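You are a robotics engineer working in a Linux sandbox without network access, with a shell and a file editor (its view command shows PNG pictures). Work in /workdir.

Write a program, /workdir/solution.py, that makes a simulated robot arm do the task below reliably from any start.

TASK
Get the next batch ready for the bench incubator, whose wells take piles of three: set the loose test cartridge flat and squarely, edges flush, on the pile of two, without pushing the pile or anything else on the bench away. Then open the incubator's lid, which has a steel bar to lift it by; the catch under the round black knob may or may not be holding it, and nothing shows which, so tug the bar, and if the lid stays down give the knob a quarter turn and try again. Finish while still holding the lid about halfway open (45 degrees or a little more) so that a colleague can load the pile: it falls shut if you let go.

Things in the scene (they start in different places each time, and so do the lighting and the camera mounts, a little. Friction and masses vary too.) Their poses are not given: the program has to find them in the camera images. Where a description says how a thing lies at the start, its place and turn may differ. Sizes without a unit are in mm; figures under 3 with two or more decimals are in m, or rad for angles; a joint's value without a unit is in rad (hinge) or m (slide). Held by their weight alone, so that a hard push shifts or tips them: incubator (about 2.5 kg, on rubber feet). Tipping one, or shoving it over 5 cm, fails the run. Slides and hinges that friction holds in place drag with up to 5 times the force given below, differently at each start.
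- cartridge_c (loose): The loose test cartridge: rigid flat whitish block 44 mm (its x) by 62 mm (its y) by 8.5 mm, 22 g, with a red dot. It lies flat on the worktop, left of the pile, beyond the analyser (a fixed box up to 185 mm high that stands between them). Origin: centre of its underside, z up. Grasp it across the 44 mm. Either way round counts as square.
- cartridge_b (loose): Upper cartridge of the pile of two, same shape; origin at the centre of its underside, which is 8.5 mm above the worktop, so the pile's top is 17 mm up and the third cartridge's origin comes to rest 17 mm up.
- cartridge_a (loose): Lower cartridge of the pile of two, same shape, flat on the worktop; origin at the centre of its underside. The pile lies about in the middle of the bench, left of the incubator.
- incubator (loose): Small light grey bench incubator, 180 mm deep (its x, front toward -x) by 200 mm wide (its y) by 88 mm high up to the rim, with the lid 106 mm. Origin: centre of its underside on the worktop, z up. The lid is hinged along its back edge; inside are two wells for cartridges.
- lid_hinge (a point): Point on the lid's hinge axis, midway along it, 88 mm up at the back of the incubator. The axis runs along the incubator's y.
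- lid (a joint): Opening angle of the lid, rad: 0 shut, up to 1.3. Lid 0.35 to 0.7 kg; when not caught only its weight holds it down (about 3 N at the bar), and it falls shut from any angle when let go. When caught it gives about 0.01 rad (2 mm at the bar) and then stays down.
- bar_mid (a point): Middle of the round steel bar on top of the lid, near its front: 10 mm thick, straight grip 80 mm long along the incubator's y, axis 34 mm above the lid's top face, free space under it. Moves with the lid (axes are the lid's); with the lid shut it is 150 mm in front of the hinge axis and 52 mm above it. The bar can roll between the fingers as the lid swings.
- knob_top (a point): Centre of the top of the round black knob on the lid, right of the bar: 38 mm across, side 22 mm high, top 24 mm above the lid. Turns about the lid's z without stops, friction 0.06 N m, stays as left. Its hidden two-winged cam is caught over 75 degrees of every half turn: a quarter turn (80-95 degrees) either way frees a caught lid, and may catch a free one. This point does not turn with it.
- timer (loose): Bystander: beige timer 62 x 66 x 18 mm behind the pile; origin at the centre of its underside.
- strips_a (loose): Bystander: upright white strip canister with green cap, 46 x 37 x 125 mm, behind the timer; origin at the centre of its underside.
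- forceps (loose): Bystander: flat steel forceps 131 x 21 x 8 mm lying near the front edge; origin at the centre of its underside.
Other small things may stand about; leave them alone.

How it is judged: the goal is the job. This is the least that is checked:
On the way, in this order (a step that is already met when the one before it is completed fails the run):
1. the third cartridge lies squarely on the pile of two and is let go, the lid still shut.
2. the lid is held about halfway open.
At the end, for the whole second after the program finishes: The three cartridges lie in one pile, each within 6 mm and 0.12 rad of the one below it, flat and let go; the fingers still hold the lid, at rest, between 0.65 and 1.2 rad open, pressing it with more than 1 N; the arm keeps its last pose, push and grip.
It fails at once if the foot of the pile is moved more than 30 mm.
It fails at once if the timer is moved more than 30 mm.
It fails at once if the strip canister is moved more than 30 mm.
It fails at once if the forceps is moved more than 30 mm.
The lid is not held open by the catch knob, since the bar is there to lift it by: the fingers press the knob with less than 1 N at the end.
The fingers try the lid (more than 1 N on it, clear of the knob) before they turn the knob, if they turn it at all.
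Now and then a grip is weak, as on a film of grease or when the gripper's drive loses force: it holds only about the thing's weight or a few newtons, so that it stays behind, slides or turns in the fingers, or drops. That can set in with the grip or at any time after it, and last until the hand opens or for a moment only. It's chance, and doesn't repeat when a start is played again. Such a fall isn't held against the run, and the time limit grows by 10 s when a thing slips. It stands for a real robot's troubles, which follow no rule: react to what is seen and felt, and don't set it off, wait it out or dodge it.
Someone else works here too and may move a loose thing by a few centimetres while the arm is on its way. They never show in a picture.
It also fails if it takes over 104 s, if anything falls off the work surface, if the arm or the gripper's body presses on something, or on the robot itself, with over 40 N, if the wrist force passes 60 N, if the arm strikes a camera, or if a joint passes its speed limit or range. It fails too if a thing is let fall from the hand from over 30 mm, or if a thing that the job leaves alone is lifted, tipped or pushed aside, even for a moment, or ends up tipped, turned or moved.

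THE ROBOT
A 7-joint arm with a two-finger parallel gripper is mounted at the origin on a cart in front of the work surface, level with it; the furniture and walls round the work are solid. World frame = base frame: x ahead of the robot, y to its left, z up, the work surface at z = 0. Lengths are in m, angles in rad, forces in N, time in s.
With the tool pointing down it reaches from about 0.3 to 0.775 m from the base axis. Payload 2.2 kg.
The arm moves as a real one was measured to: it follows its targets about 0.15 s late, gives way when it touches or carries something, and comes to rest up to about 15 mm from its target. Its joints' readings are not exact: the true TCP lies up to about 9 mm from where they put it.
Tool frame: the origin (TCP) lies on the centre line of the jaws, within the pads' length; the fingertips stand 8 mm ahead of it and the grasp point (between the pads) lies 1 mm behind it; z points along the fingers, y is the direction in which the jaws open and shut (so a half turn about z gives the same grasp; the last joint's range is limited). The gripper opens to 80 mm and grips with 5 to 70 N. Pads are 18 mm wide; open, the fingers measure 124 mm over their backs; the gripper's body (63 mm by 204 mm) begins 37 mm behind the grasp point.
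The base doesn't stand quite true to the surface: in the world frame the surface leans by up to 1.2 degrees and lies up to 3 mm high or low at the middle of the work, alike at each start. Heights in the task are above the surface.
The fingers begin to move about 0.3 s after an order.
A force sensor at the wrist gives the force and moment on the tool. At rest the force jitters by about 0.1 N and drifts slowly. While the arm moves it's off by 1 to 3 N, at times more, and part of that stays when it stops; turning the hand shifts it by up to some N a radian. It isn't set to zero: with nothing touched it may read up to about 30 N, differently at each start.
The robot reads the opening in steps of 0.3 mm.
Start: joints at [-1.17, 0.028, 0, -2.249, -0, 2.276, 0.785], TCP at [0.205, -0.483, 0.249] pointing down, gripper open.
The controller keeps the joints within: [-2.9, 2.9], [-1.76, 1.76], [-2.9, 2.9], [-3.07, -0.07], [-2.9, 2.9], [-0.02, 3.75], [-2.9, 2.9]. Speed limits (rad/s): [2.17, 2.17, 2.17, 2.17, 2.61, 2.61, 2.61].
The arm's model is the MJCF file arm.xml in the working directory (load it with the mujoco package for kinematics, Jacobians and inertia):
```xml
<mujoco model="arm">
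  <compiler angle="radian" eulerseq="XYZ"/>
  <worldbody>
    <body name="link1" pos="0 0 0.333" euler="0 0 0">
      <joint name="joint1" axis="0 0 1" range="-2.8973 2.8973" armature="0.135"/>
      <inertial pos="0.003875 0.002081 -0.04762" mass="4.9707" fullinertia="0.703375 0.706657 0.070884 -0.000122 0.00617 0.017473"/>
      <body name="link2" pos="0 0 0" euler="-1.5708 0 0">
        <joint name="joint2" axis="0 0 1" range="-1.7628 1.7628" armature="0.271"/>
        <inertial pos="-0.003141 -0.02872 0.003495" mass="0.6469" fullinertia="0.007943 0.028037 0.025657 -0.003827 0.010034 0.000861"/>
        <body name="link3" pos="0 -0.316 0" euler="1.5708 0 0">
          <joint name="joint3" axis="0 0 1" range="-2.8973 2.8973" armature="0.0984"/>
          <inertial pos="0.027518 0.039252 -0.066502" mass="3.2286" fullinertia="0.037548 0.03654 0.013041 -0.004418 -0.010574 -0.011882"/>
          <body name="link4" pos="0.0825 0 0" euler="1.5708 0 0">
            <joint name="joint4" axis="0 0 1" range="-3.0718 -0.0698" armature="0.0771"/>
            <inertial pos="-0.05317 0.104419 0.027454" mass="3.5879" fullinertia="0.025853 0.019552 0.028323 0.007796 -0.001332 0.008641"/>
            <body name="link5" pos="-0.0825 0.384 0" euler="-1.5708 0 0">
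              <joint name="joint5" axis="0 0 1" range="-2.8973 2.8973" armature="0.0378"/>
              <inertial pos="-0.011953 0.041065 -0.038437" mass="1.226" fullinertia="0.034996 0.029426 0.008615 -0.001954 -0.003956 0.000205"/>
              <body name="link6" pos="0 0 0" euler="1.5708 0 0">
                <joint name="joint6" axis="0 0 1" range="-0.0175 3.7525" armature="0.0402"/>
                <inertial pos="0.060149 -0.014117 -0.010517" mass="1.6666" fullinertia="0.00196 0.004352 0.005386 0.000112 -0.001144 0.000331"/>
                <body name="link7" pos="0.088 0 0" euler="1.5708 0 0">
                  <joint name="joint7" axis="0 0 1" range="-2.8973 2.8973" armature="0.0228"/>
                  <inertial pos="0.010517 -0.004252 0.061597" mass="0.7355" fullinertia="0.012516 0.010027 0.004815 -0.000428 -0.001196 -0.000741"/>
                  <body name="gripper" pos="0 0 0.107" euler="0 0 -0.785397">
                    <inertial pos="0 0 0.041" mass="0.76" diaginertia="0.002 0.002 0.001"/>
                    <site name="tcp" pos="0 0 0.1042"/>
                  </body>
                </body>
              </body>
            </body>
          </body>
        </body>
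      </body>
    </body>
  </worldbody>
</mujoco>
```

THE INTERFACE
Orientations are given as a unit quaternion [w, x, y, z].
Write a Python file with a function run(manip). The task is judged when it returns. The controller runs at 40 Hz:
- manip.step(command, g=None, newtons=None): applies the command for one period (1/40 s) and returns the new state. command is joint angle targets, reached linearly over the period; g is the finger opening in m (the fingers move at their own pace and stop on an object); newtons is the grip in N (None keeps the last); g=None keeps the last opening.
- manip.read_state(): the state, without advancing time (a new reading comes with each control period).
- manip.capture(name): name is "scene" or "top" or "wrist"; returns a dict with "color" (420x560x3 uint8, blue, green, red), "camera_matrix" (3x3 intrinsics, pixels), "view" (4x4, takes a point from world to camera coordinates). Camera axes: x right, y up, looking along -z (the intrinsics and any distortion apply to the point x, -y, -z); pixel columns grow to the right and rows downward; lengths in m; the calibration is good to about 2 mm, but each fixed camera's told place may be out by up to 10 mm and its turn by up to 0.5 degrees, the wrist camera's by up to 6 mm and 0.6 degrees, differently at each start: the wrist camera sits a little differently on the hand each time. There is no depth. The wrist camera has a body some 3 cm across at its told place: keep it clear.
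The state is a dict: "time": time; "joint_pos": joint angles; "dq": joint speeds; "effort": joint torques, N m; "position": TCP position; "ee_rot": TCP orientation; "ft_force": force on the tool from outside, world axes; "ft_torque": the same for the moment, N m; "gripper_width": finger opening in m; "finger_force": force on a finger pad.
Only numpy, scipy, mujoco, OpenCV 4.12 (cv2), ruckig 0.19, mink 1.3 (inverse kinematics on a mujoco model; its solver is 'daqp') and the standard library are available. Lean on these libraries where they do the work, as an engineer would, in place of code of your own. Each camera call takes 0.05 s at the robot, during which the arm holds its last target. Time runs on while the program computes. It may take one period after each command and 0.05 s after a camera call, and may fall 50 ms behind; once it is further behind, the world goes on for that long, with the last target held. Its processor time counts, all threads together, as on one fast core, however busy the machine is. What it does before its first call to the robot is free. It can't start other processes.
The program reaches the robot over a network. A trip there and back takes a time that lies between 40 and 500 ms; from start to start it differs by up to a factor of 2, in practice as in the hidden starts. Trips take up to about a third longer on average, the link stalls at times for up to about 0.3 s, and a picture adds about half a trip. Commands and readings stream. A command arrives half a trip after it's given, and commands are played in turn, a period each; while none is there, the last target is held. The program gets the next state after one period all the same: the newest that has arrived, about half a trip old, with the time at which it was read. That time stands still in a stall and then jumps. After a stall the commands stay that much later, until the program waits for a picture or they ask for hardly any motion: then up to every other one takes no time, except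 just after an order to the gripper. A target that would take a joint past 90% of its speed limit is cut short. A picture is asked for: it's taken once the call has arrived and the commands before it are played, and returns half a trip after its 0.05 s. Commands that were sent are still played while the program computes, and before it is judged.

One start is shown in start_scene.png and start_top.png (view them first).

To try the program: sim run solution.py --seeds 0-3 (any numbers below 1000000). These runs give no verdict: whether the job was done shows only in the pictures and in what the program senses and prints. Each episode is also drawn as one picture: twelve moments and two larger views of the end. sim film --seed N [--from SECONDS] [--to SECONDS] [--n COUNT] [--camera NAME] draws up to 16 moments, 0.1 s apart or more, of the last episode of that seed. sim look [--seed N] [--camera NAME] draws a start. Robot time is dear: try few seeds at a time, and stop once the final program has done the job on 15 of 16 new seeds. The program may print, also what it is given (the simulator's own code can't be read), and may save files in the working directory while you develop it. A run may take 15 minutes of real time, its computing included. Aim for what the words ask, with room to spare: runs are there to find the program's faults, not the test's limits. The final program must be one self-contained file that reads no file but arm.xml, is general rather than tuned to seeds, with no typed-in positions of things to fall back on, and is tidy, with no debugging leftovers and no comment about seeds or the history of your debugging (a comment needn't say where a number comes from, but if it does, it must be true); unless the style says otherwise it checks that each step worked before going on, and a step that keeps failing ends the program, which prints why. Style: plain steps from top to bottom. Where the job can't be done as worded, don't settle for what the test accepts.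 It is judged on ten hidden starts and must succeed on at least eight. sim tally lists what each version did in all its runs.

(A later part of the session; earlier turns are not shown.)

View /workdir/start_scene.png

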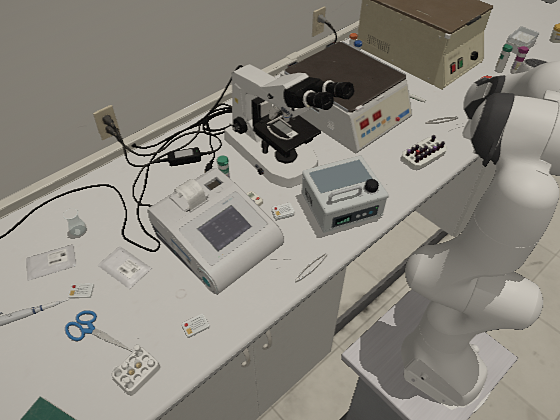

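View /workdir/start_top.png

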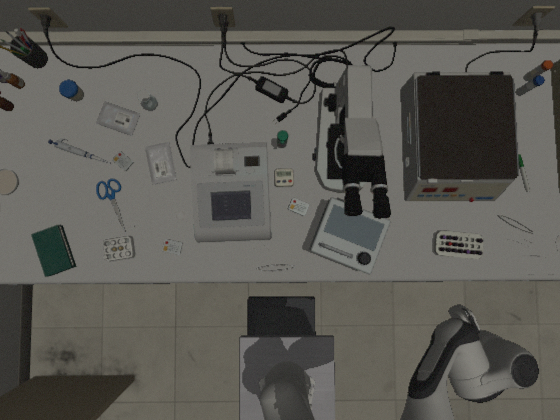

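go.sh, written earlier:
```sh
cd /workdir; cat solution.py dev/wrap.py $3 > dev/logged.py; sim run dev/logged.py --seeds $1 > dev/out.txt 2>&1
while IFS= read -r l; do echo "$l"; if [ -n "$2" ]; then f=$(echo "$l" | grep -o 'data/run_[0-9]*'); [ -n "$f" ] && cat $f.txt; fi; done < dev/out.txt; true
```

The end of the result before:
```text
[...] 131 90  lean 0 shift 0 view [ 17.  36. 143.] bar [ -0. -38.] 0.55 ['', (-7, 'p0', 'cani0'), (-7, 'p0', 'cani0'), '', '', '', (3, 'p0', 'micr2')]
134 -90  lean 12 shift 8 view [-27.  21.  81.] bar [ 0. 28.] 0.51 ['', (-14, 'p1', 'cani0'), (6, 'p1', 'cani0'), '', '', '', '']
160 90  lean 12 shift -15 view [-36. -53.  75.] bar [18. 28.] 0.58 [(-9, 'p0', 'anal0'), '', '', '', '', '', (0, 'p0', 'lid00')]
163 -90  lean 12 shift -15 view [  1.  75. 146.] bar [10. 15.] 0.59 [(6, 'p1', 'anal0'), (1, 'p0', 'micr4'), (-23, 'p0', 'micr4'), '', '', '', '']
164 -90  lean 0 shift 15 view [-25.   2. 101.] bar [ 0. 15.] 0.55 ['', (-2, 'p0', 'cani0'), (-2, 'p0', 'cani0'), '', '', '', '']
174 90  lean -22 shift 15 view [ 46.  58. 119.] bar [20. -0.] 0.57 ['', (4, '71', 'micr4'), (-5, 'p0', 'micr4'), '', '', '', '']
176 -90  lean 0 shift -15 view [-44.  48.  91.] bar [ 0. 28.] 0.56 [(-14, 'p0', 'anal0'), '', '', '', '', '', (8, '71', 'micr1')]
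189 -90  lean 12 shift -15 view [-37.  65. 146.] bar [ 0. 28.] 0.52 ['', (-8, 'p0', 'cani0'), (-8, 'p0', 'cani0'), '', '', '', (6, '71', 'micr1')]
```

```bash
cd /workdir && cat -n solution.py | sed -n 1,480p
```

```bash
cd /workdir && cat -n solution.py | sed -n 481,1100p
```

```bash
cd /workdir && cat dev/go.sh dev/wrap.py; sim tally
```

```text
     1	"""Put the loose cartridge on the pile, then open the incubator's lid halfway and hold it.
     2	
     3	The top camera gives the layout of the bench and the wrist camera the exact poses. The hand's
     4	postures and routes are chosen against a rough solid model of what was seen.
     5	Poses are 4x4 matrices. A cartridge's frame and the lid's lie in the middle of their top faces.
     6	The job itself is at the end of the file, in stack_cartridge, open_lid and run.
     7	"""
     8	from collections import namedtuple
     9	from itertools import product
    10	
    11	import cv2
    12	import mink
    13	import mujoco
    14	import numpy as np
    15	import ruckig
    16	from numpy.linalg import inv, norm
    17	from scipy.interpolate import BSpline
    18	from scipy.optimize import least_squares
    19	from scipy.spatial.transform import Rotation
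    20	
    21	cv2.setNumThreads(1)
    22	
    23	MM = 0.001
    24	DT = 1 / 40
    25	TRIES = 4
    26	REACH = 0.8
    27	
    28	THICKNESS = 8.5 * MM                    # of a cartridge
    29	LID_HEIGHT = 106 * MM
    30	BAR = np.array([-59.2, 28.5, 34]) * MM      # these three are in the lid's frame
    31	KNOB = np.array([-52.7, -59.2, 24]) * MM
    32	HINGE = BAR + np.array([150, 0, -52]) * MM
    33	OPEN_ANGLE = 48                         # degrees
    34	
    35	
    36	class Failed(Exception):
    37	    """A step cannot be done; the message says why."""
    38	
    39	
    40	# ---------------------------------------------------------------- poses
    41	
    42	def pose(xyz=(0, 0, 0), **turns):
    43	    """A shift followed by turns (degrees) about its own axes, in the order given."""
    44	    result = np.eye(4)
    45	    result[:3, 3] = xyz
    46	    for axis, degrees in turns.items():
    47	        result[:3, :3] = result[:3, :3] @ Rotation.from_euler(axis, degrees, degrees=True).as_matrix()
    48	    return result
    49	
    50	
    51	def poses(steps):
    52	    """Poses from rows of (shift, rotation vector)."""
    53	    result = np.tile(np.eye(4), (len(steps), 1, 1))
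    54	    result[:, :3, 3] = steps[:, :3]
    55	    result[:, :3, :3] = Rotation.from_rotvec(steps[:, 3:]).as_matrix()
    56	    return result
    57	
    58	
    59	def apply(frame, points):
    60	    return points @ frame[..., :3, :3].swapaxes(-1, -2) + frame[..., None, :3, 3]
    61	
    62	
    63	def gap(a, b):
    64	    """Shift and rotation vector that lead from pose a to pose b."""
    65	    return b[:3, 3] - a[:3, 3], Rotation.from_matrix(b[:3, :3] @ a[:3, :3].T).as_rotvec()
    66	
    67	
    68	def distance(a, b):
    69	    return norm(b[:3, 3] - a[:3, 3])
    70	
    71	
    72	def heading(frame):
    73	    return np.degrees(np.arctan2(frame[1, 0], frame[0, 0]))
    74	
    75	
    76	def wrist_heading(hand):
    77	    """The hand's heading, counted without a jump anywhere in the last joint's range."""
    78	    middle = np.degrees(np.arctan2(hand[1, 3], hand[0, 3])) + 45
    79	    return middle + (heading(hand) - middle + 180) % 360 - 180
    80	
    81	
    82	def slope(frame):
    83	    return np.degrees(np.arccos(min(frame[2, 2], 1)))
    84	
    85	
    86	def levelled(frame):
    87	    """The frame laid flat, unless it slopes by more than the error of measuring it."""
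    88	    return pose(frame[:3, 3], z=heading(frame)) if slope(frame) < 6 else frame
    89	
    90	
    91	def alike(cartridge, other):
    92	    """A cartridge's frame, given a half turn if that brings it nearer the other."""
    93	    return cartridge @ pose(z=180) if cartridge[:3, 0] @ other[:3, 0] < 0 else cartridge
    94	
    95	
    96	def raised(frame, height):
    97	    return pose([0, 0, height]) @ frame
    98	
    99	
   100	def backed_off(hand, length):
   101	    return hand @ pose([0, 0, -length])
   102	
   103	
   104	Path = namedtuple("Path", "at length")  # at(u) is the pose at the share u of the way
   105	
   106	
   107	def route(start, goal, vias=()):
   108	    """A path that rounds off the corners at its via points and turns evenly on the way."""
   109	    corners = np.array([start[:3, 3], *vias, goal[:3, 3]])
   110	    degree = min(2, len(corners) - 1)
   111	    knots = np.r_[[0] * degree, np.linspace(0, 1, len(corners) - degree + 1), [1] * degree]
   112	    curve = BSpline(knots, corners, degree)
   113	    grid = np.linspace(0, 1, 400)
   114	    covered = np.r_[0, np.cumsum(norm(np.diff(curve(grid), axis=0), axis=1) + 1e-9)]
   115	    twist = wrist_heading(goal) - wrist_heading(start)
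   116	    tip = gap(start, pose(z=-twist) @ goal)[1]
   117	
   118	    def at(u):
   119	        result = pose(curve(np.interp(u * covered[-1], covered, grid)), z=u * twist)
   120	        result[:3, :3] = result[:3, :3] @ Rotation.from_rotvec(u * tip).as_matrix() @ start[:3, :3]
   121	        return result
   122	
   123	    return Path(at, norm([covered[-1], 0.2 * np.radians(twist), 0.3 * norm(tip)]))
   124	
   125	
   126	# ---------------------------------------------------------------- pictures
   127	
   128	Picture = namedtuple("Picture", "color matrix view hand")
   129	Marks = namedtuple("Marks", "points tangents thin")
   130	
   131	
   132	def marks(*strokes):
   133	    """Sample strokes given as (corners in mm, samples per side, thin). A thin stroke is a dark
   134	    line; any other is an edge with its dark side on the left."""
   135	    rows = [np.r_[a + share * (b - a), (b - a) / norm(b - a), thin]
   136	            for corners, count, thin in strokes
   137	            for a, b in zip(np.array(corners[:-1], float), np.array(corners[1:], float))
   138	            for share in np.arange(1, count + 1) / (count + 1)]
   139	    rows = np.array(rows)
   140	    return Marks(rows[:, :3] * MM, rows[:, 3:6], rows[:, 6] > 0)
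   141	
   142	
   143	def rectangle(x0, x1, y0, y1, z):
   144	    return [(x0, y0, z), (x1, y0, z), (x1, y1, z), (x0, y1, z), (x0, y0, z)]
   145	
   146	
   147	def arc(x, y, z, radius, degrees):
   148	    return [(x + radius * np.cos(a), y + radius * np.sin(a), z) for a in np.radians(degrees)]
   149	
   150	
   151	RED_DOT, AMBER_PATCH = np.array([[11.1, 20.7, 0], [-8.9, 20.7, 0]]) * MM
   152	CHANNELS = [(-12.2, -10.85, -10.05, -10.1, -10.8, -11.6), (-6.9, -5.75, -5.0, -4.95, -5.3, -5.8),
   153	            (-1.45, -0.6, 0.0, 0.2, 0.15, 0.05), (4.25, 4.65, 5.0, 5.3, 5.55, 5.85)]
   154	CARTRIDGE_MARKS = marks(
   155	    (arc(11.1, 20.7, 0.1, 5.05, range(0, 361, 20)), 1, False),
   156	    (rectangle(-16.85, -1, 14.8, 26.6, -0.7), 5, False),
   157	    *[([(x, y, 0) for x, y in zip(xs, np.linspace(11.8, -17.7, 6))], 2, True) for xs in CHANNELS])
   158	LID_MARKS = marks(
   159	    (rectangle(-17.7, 75, -86.7, 86.7, 0), 14, False),                    # the window
   160	    (arc(*KNOB / MM, 19, range(230, 341, 10)), 1, False))           # the knob's far rim
   161	KNOB_MARKS = marks(                                                 # its outline, seen from the side of +x
   162	    (arc(0, 0, 0, 19, range(90, 271, 10)), 1, False), (arc(0, 0, -22, 19, range(-60, 61, 10)), 1, False))
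   163	PAD = np.array([(9.2, 41.5, 4.2), (9.2, 49.3, 4.2), (10.3, 48.5, -11.2), (-7.4, 47.7, -11.5), (-7.4, 41, -11.5)])
   164	PAD_MARKS = marks((PAD[::-1], 6, False), (PAD * (1, -1, 1), 6, False))  # tool frame, jaws wide open
   165	
   166	
   167	def project(picture, points):
   168	    rays = (points @ picture.view[:3, :3].T + picture.view[:3, 3]) * (1, -1, -1) @ picture.matrix.T
   169	    return rays[..., :2] / rays[..., 2:]
   170	
   171	
   172	def sample(image, pixels):
   173	    return cv2.remap(image, pixels.astype(np.float32), None, cv2.INTER_LINEAR, borderMode=cv2.BORDER_REPLICATE)
   174	
   175	
   176	def project_marks(picture, frame, model):
   177	    """Where the marks lie in the picture, and the directions across them, dark to light."""
   178	    pixels = project(picture, apply(frame, model.points))
   179	    along = project(picture, apply(frame, model.points + 0.1 * MM * model.tangents)) - pixels
   180	    return pixels, along[..., ::-1] * (-1, 1) / norm(along, axis=-1, keepdims=True)
   181	
   182	
   183	def contrast(image, pixels, step, thin):
   184	    before, on, after = (sample(image, pixels + k * step) for k in (-1, 0, 1))
   185	    return np.where(thin, np.minimum(before, after) - on, after - before)
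   186	
   187	
   188	def brightness(picture, model):
   189	    """The colour plane in which the model's marks are darkest."""
   190	    return cv2.GaussianBlur(picture.color[..., 0 if model is CARTRIDGE_MARKS else 2].astype(np.float32), (0, 0), 0.6)
   191	
   192	
   193	def search(picture, model, guess, step, **spans):
   194	    """Try a grid of poses round the guess; return the best and how clearly its marks show (up to 1).
   195	    spans gives (reach, count) for x, y, z, roll, pitch or yaw; step is in pixels."""
   196	    axes = [np.linspace(-spans[k][0], spans[k][0], spans[k][1]) if k in spans else [0.0]
   197	            for k in ("x", "y", "z", "roll", "pitch", "yaw")]
   198	    frames = guess @ poses(np.array(np.meshgrid(*axes)).reshape(6, -1).T)
   199	    across = project_marks(picture, guess, model)[1]
   200	    found = contrast(np.log(brightness(picture, model) + 10), project(picture, apply(frames, model.points)),
   201	                     step * across, model.thin)
   202	    scores = np.tanh(found / 0.2).mean(axis=1)
   203	    return frames[scores.argmax()], scores.max()
   204	
   205	
   206	def fit(picture, model, guess, turn_weights):
   207	    """Pull the marks onto the nearest edges and lines. Returns the pose, or None if too few agree.
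   208	    turn_weights (pixels per radian) hold the turns near those of the guess."""
   209	    image = brightness(picture, model)
   210	    step = np.zeros(6)
   211	    for reach in (5, 3, 2):
   212	        pixels, across = project_marks(picture, guess @ poses(step[None])[0], model)
   213	        offsets = np.arange(-reach, reach + 0.1, 0.2)
   214	        width = np.where(model.thin, 1.6, 0.8)[:, None, None]
   215	        response = contrast(image, pixels[:, None] + across[:, None] * offsets[:, None],
   216	                            across[:, None] * width, model.thin[:, None])
   217	        peak = response.max(axis=1, keepdims=True)
   218	        near = abs(offsets - offsets[response.argmax(axis=1), None]) < 2
   219	        weights = np.clip(response - 0.6 * peak, 0, None) * near + 1e-9
   220	        hits = pixels + across * (weights @ offsets / weights.sum(axis=1))[:, None]
   221	        seen = (peak[:, 0] > 3) & np.all((pixels > 3) & (pixels < np.array(image.shape[::-1]) - 4), axis=1)
   222	
   223	        def misses(x):
   224	            moved = project(picture, apply(guess @ poses(x[None])[0], model.points))
   225	            return np.r_[((moved - hits) * across).sum(axis=1) * seen, x[3:] * turn_weights]
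   226	
   227	        result = least_squares(misses, step, loss="soft_l1", f_scale=0.3, x_scale=[MM] * 3 + [0.02] * 3,
   228	                               ftol=1e-4, max_nfev=25)
   229	        step = result.x
   230	    agreed = np.mean(seen & (abs(result.fun[:-3]) < 1))
   231	    return guess @ poses(step[None])[0] if agreed > 0.65 else None
   232	
   233	
   234	CELL = 2 * MM
   235	
   236	
   237	def rectify(picture, frame, half_x, half_y):
   238	    """The picture as a white-balanced map of the frame's xy plane, and the place of each cell."""
   239	    x, y = np.meshgrid(np.arange(-half_x, half_x, CELL), np.arange(-half_y, half_y, CELL), indexing="ij")
   240	    places = np.dstack([x, y, 0 * x])
   241	    image = sample(picture.color.astype(np.float32), project(picture, apply(frame, places)))
   242	    return image / np.median(image[::4, ::4], axis=(0, 1)), places
   243	
   244	
   245	def peaks(score, places, count, apart):
   246	    """The cells of the highest separate peaks, best first."""
   247	    score = score.copy()
   248	    for _ in range(count):
   249	        cell = np.unravel_index(score.argmax(), score.shape)
   250	        yield cell
   251	        score[norm(places - places[cell], axis=2) < apart] = -np.inf
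   252	
   253	
   254	def spot_cartridges(picture, frame, half_x, half_y):
   255	    """Rough poses of the cartridges near the frame's xy plane: a red dot beside an amber patch."""
   256	    image, places = rectify(picture, frame, half_x, half_y)
   257	    blue, green, red = cv2.split(cv2.GaussianBlur(image, (0, 0), 1))
   258	    total = blue + green + red + 0.3
   259	    redness = (2 * (red - green) - abs(green - blue)) / total
   260	    amberness = (2 * (green - blue) - abs(red - green) / 2) / total
   261	
   262	    def seen_at(plane, point, yaw):
   263	        rows, columns, _ = pose(z=yaw)[:3, :3] @ point / CELL
   264	        return cv2.warpAffine(plane, np.float32([[1, 0, -columns], [0, 1, -rows]]), plane.shape[::-1])
   265	
   266	    yaws = range(0, 360, 10)
   267	    scores = np.array([np.minimum(seen_at(redness, RED_DOT, a), seen_at(amberness, AMBER_PATCH, a)) for a in yaws])
   268	    best = scores.max(axis=0)
   269	    best[cv2.GaussianBlur(image.min(axis=2), (0, 0), 3) < 0.5] = 0
   270	    return [frame @ pose(places[cell], z=yaws[scores[:, cell[0], cell[1]].argmax()])
   271	            for cell in peaks(best, places, 4, 0.035) if best[cell] > 0.04]
   272	
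   273	
   274	def see_cartridges(picture, frame, reach):
   275	    """Exact poses of the cartridges that lie near the frame's xy plane, nearest first."""
   276	    found = []
   277	    for rough in spot_cartridges(picture, frame, reach, reach):
   278	        for tilts in ({}, {"roll": (0.45, 5), "pitch": (0.45, 5)}):
   279	            count = 4 if tilts else 7
   280	            near, _ = search(picture, CARTRIDGE_MARKS, rough, 2.5, x=(4 * MM, count), y=(4 * MM, count),
   281	                             z=(9 * MM, count), yaw=(0.12, count), **tilts)
   282	            exact = fit(picture, CARTRIDGE_MARKS, near, (10, 10, 0))
   283	            if exact is not None:
   284	                break
   285	        if exact is not None and slope(inv(frame) @ exact) < 6:     # flat, within what a picture can tell
   286	            exact = fit(picture, CARTRIDGE_MARKS, frame @ levelled(inv(frame) @ exact), (300, 300, 0))
   287	        found.append(exact)
   288	    return sorted((f for f in found if f is not None), key=lambda f: distance(f, frame))
   289	
   290	
   291	def see_lid(picture, guess):
   292	    near, _ = search(picture, LID_MARKS, guess, 5, x=(0.048, 25), y=(0.048, 25), yaw=(0.16, 7))
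   293	    near, _ = search(picture, LID_MARKS, near, 2.5, x=(4 * MM, 5), y=(4 * MM, 5), z=(10 * MM, 7), yaw=(0.04, 5))
   294	    return fit(picture, LID_MARKS, near, (40, 40, 0))
   295	
   296	
   297	def dark_shapes(picture, frame, half_x, half_y, size, is_dark, count=1):
   298	    """The best matches, as (frame, score), of a dark shape on a light ground, drawn by is_dark(x, y)."""
   299	    image, places = rectify(picture, frame, half_x, half_y)
   300	    cells = round(size / CELL)
   301	    template = np.float32(~is_dark(*np.mgrid[-cells:cells + 1, -cells:cells + 1] * CELL))
   302	    score = cv2.matchTemplate(np.pad(image.mean(axis=2), cells, mode="edge"), template, cv2.TM_CCOEFF_NORMED)
   303	    return [(frame @ pose(places[cell]), score[cell]) for cell in peaks(score, places, count, size)]
   304	
   305	
   306	def survey(top):
   307	    """Rough poses of everything that matters, from the top camera's picture of the arm's reach."""
   308	    def plane(height):
   309	        return top, pose([0.55, 0, height]), 0.25, 0.62
   310	
   311	    within_reach = [c for c in spot_cartridges(*plane(1.5 * THICKNESS)) if norm(c[:2, 3]) < REACH]
   312	    if len(within_reach) < 2:
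   313	        raise Failed("the top camera does not show both the loose cartridge and the pile")
   314	    pile, loose = sorted(within_reach[:2], key=lambda c: c[1, 3])
   315	    pile, loose = (search(top, CARTRIDGE_MARKS, c, 1, x=(3 * MM, 7), y=(3 * MM, 7), yaw=(0.2, 13))[0]
   316	                   for c in (pile, loose))
   317	    things = {"loose": raised(loose, -THICKNESS / 2), "pile": alike(raised(pile, THICKNESS / 2), np.eye(4))}
   318	
   319	    knobs = dark_shapes(*plane(LID_HEIGHT + KNOB[2] / 2), 0.028, lambda x, y: np.hypot(x, y) < 0.02, count=5)
   320	    lids = []
   321	    for (knob, roundness), yaw in product(knobs, range(-80, 81, 8)):
   322	        if knob[1, 3] < pile[1, 3]:
   323	            lid, clearness = search(top, LID_MARKS, knob @ pose(z=yaw) @ pose(KNOB * (-1, -1, -0.5)), 1.5,
   324	                                    x=(6 * MM, 5), y=(6 * MM, 5), yaw=(0.06, 5))
   325	            lids.append((lid, clearness * roundness ** 2))
   326	    things["lid"], likeness = max(lids, key=lambda lid: lid[1], default=(None, 0))
   327	    if likeness < 0.15:
   328	        raise Failed("the top camera does not show the incubator")
   329	    things["incubator"] = things["lid"]
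   330	
   331	    between = top, pose([0.55, (loose + pile)[1, 3] / 2, 0.1]), 0.25, (loose - pile)[1, 3] / 2
   332	    screens = dark_shapes(*between, 0.085, lambda x, y: (abs(x) < 0.046) & (abs(y) < 0.063))
   333	    eyepieces = dark_shapes(*plane(0.38), 0.06, lambda x, y: (x > 0) & (abs(abs(y) - 0.035) < 0.021))
   334	    things["analyser"], things["microscope"] = screens[0][0], eyepieces[0][0]
   335	
   336	    image, places = rectify(*plane(0.12))
   337	    blue, green, red = cv2.split(cv2.GaussianBlur(image, (0, 0), 4))
   338	    greenness = (green - red) / (green + red + 0.3)
   339	    greenness[(places[..., 1] > things["analyser"][1, 3]) | (places[..., 1] < things["lid"][1, 3])] = 0
   340	    if greenness.max() > 0.12:
   341	        things["canister"] = plane(0.12)[1] @ pose(places[next(peaks(greenness, places, 1, 0))])
   342	    return things
   343	
   344	
   345	# ---------------------------------------------------------------- the solid model
   346	
   347	def block(x0, x1, y0, y1, z0, z1):
   348	    return list(product((x0, x1), (y0, y1), (z0, z1)))
   349	
   350	
   351	def rod(a, b, radius):
   352	    plane = Rotation.align_vectors(np.subtract(b, a), (0, 0, 1))[0]
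   353	    rim = plane.apply(arc(0, 0, 0, radius, range(0, 360, 30)))
   354	    return [*(rim + a), *(rim + b)]
   355	
   356	
   357	# Convex hulls, in mm. The analyser's frame is at its screen, the microscope's between the ends
   358	# of its eyepieces and the canister's at its cap.
   359	ARM_SOLIDS = {
   360	    "gripper": [block(-32, 32, -32, 32, 0, 66) + block(-17, 17, -102, 102, 8, 66),     # body
   361	                block(58, 92, -40, -6, 2, 36), block(-11, 11, -22, 22, 66, 105)],      # camera, fingers
   362	    "link7": [rod((0, 0, 50), (0, 0, 112), 45), rod((42, 42, 70), (42, 42, 105), 32)],
   363	    "link6": [rod((88, -50, 0), (88, 82, 0), 46), rod((0, 0, -45), (0, 0, 56), 50)],
   364	    "link5": [rod((0, 0, -260), (0, 30, -100), 58), rod((0, 85, -160), (0, 85, 50), 45)]}
   365	BENCH_SOLIDS = {
   366	    "analyser": [[(x, y, z) for x, top in ((-112, -10), (205, 70)) for y in (-115, 120) for z in (-100, top)],
   367	                 block(95, 205, -50, 60, 0, 85)],
   368	    "microscope": [rod((10, 35, 0), (95, 35, -32), 22), rod((10, -35, 0), (95, -35, -32), 22),      # eyepieces
   369	                   block(80, 400, -55, 55, -50, 0) + block(115, 400, -55, 55, -75, 0),              # head
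   370	                   block(130, 400, -35, 35, -115, -75), block(140, 400, -80, 75, -250, -210),       # arm, stage
   371	                   block(150, 400, -100, 100, -380, -335) + block(108, 150, -50, 50, -380, -335)],  # foot
   372	    "canister": [rod((0, 0, -120), (0, 0, 5), 23)],
   373	    "incubator": [block(-90, 90, -100, 100, -106, -18)],
   374	    "lid": [block(-93, 90, -102, 102, -18, 0), rod(KNOB / MM * (1, 1, 0), KNOB / MM, 19),
   375	            block(-65, -55, -26, 84, 0, 39)]}
   376	MARGIN = 25 * MM
   377	
   378	
   379	class World:
   380	    """Kinematics of the arm, and how near it comes to the things on the bench."""
   381	
   382	    def __init__(self):
   383	        spec = mujoco.MjSpec.from_file("arm.xml")
   384	        for name in BENCH_SOLIDS:
   385	            spec.worldbody.add_body(name=name, mocap=True, pos=(0, 0, -5))
   386	        for name, hulls in (ARM_SOLIDS | BENCH_SOLIDS).items():
   387	            for i, corners in enumerate(hulls):
   388	                spec.add_mesh(name=f"{name}{i}", uservert=np.ravel(corners) * MM)
   389	                spec.body(name).add_geom(name=f"{name}{i}", type=mujoco.mjtGeom.mjGEOM_MESH, meshname=f"{name}{i}",
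   390	                                         contype=name in ARM_SOLIDS, conaffinity=name in BENCH_SOLIDS,
   391	                                         margin=MARGIN * (name in ARM_SOLIDS))
   392	        spec.option.disableflags |= mujoco.mjtDisableBit.mjDSBL_MULTICCD
   393	        self.model = spec.compile()
   394	        self.config = mink.Configuration(self.model)
   395	        self.tcp_task = mink.FrameTask("tcp", "site", 1.0, 1.0, lm_damping=0.1)
   396	        self.elbow_task = mink.PostureTask(self.model, [0, 0, 0.01, 0, 0, 0, 0])
   397	        self.elbow_task.set_target(np.zeros(7))
   398	        self.limits = [mink.ConfigurationLimit(self.model, min_distance_from_limits=0.08)]
   399	        self.things, self.seen_close = {}, set()
   400	        self.grasp_pair = {self.model.geom("gripper2").id, self.model.geom("lid2").id}
   401	
   402	    def put(self, name, frame):
   403	        self.things[name] = frame
   404	        if name in BENCH_SOLIDS:
   405	            index = self.model.body(name).mocapid[0]
   406	            self.config.data.mocap_pos[index] = frame[:3, 3]
   407	            self.config.data.mocap_quat[index] = Rotation.from_matrix(frame[:3, :3]).as_quat(scalar_first=True)
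   408	
   409	    def sighted(self, name, frame):
   410	        """Take a pose from the wrist camera. A small difference is an error of the top camera's,
   411	        which the other things share; a large one means that this thing was moved."""
   412	        shift = gap(self.things[name], frame)[0] * (1, 1, 0)
   413	        if name not in self.seen_close and norm(shift) < 18 * MM:
   414	            for other in self.things.keys() - self.seen_close:
   415	                self.put(other, pose(shift) @ self.things[other])
   416	        self.seen_close.add(name)
   417	        self.put(name, frame)
   418	        return frame
   419	
   420	    def ik(self, hand, q, rounds=2):
   421	        self.config.update(q)
   422	        self.tcp_task.set_target(mink.SE3.from_matrix(hand))
   423	        for _ in range(rounds):
   424	            speed = mink.solve_ik(self.config, [self.tcp_task, self.elbow_task], 1.0, "daqp", 1e-6, limits=self.limits)
   425	            self.config.integrate_inplace(speed, 1.0)
   426	        return self.config.q
   427	
   428	    def crowding(self, hand, q=None, grasping=False):
   429	        """A cost for the pose: 0 with room all round, 1 at a touch, more beyond or out of reach.
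   430	        q is a set of joint angles near the pose, if one is known."""
   431	        if q is None:
   432	            bearing = np.arctan2(hand[1, 3], hand[0, 3])
   433	            twist = np.clip(np.pi / 4 + bearing - np.radians(wrist_heading(hand)), -2.8, 2.8)
   434	            q = self.ik(hand, np.array([bearing, 0.3, 0, -2.2, 0, 2.5, twist]), 3)
   435	        self.ik(hand, q)
   436	        mujoco.mj_collision(self.model, self.config.data)
   437	        contacts = [c for c in self.config.data.contact if not (grasping and set(c.geom) == self.grasp_pair)]
   438	        unreached = max(norm(self.tcp_task.compute_error(self.config)) - 5 * MM, 0) / MM
   439	        elbow_swing = (self.config.q[2] / 0.4) ** 2
   440	        return unreached + elbow_swing + sum((1 - c.dist / MARGIN) ** 2 for c in contacts)
   441	
   442	    def path_crowding(self, path, q):
   443	        self.config.update(q)
   444	        return max(self.crowding(path.at(u), self.config.q)
   445	                   for u in np.linspace(0, 1, int(path.length / 0.035) + 3)[1:])
   446	
   447	
   448	def cheapest(options, cost):
   449	    """The option of least cost. Options are (dislike, value); cost(value) is never negative."""
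   450	    best, least = None, np.inf
   451	    for dislike, value in sorted(options, key=lambda option: option[0]):
   452	        if dislike >= least:
   453	            break
   454	        total = dislike + cost(value)
   455	        if total < least:
   456	            best, least = value, total
   457	    return best
   458	
   459	
   460	# ---------------------------------------------------------------- the robot
   461	
   462	class Robot:
   463	    """Moves the arm and takes pictures. The arm acts as springs, at its joints and at its flange,
   464	    that pull against dry friction; the targets are sent ahead by what that friction takes."""
   465	
   466	    JOINT_SPRINGS = np.diag([40.0, 30, 50, 25, 35, 25, 10])
   467	    FLANGE_SPRINGS = np.array([750.0, 750, 750, 15, 15, 15])
   468	    FRICTION = np.array([0.72, 1.15, 0.7, 0.88, 0.74, 0.86, 0.47])
   469	    SAG = np.array([0.05, -1.6, -0.2, 0.45, 0, 0.05, 0.07])
   470	
   471	    def __init__(self, manip):
   472	        self.world = World()
   473	        self.manip = manip
   474	        self.state = manip.read_state()
   475	        self.q = self.state["joint_pos"].copy()
   476	        self.target = self.hand
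   477	        self.sense = np.zeros(7)        # the way each joint last moved, -1 to 1
   478	        self.trim = self.SAG.copy()     # steady torque errors, refined in settle
   479	        self.opening, self.grip = 0.08, 20.0
   480	        self.told_mount = self.mount = None
```

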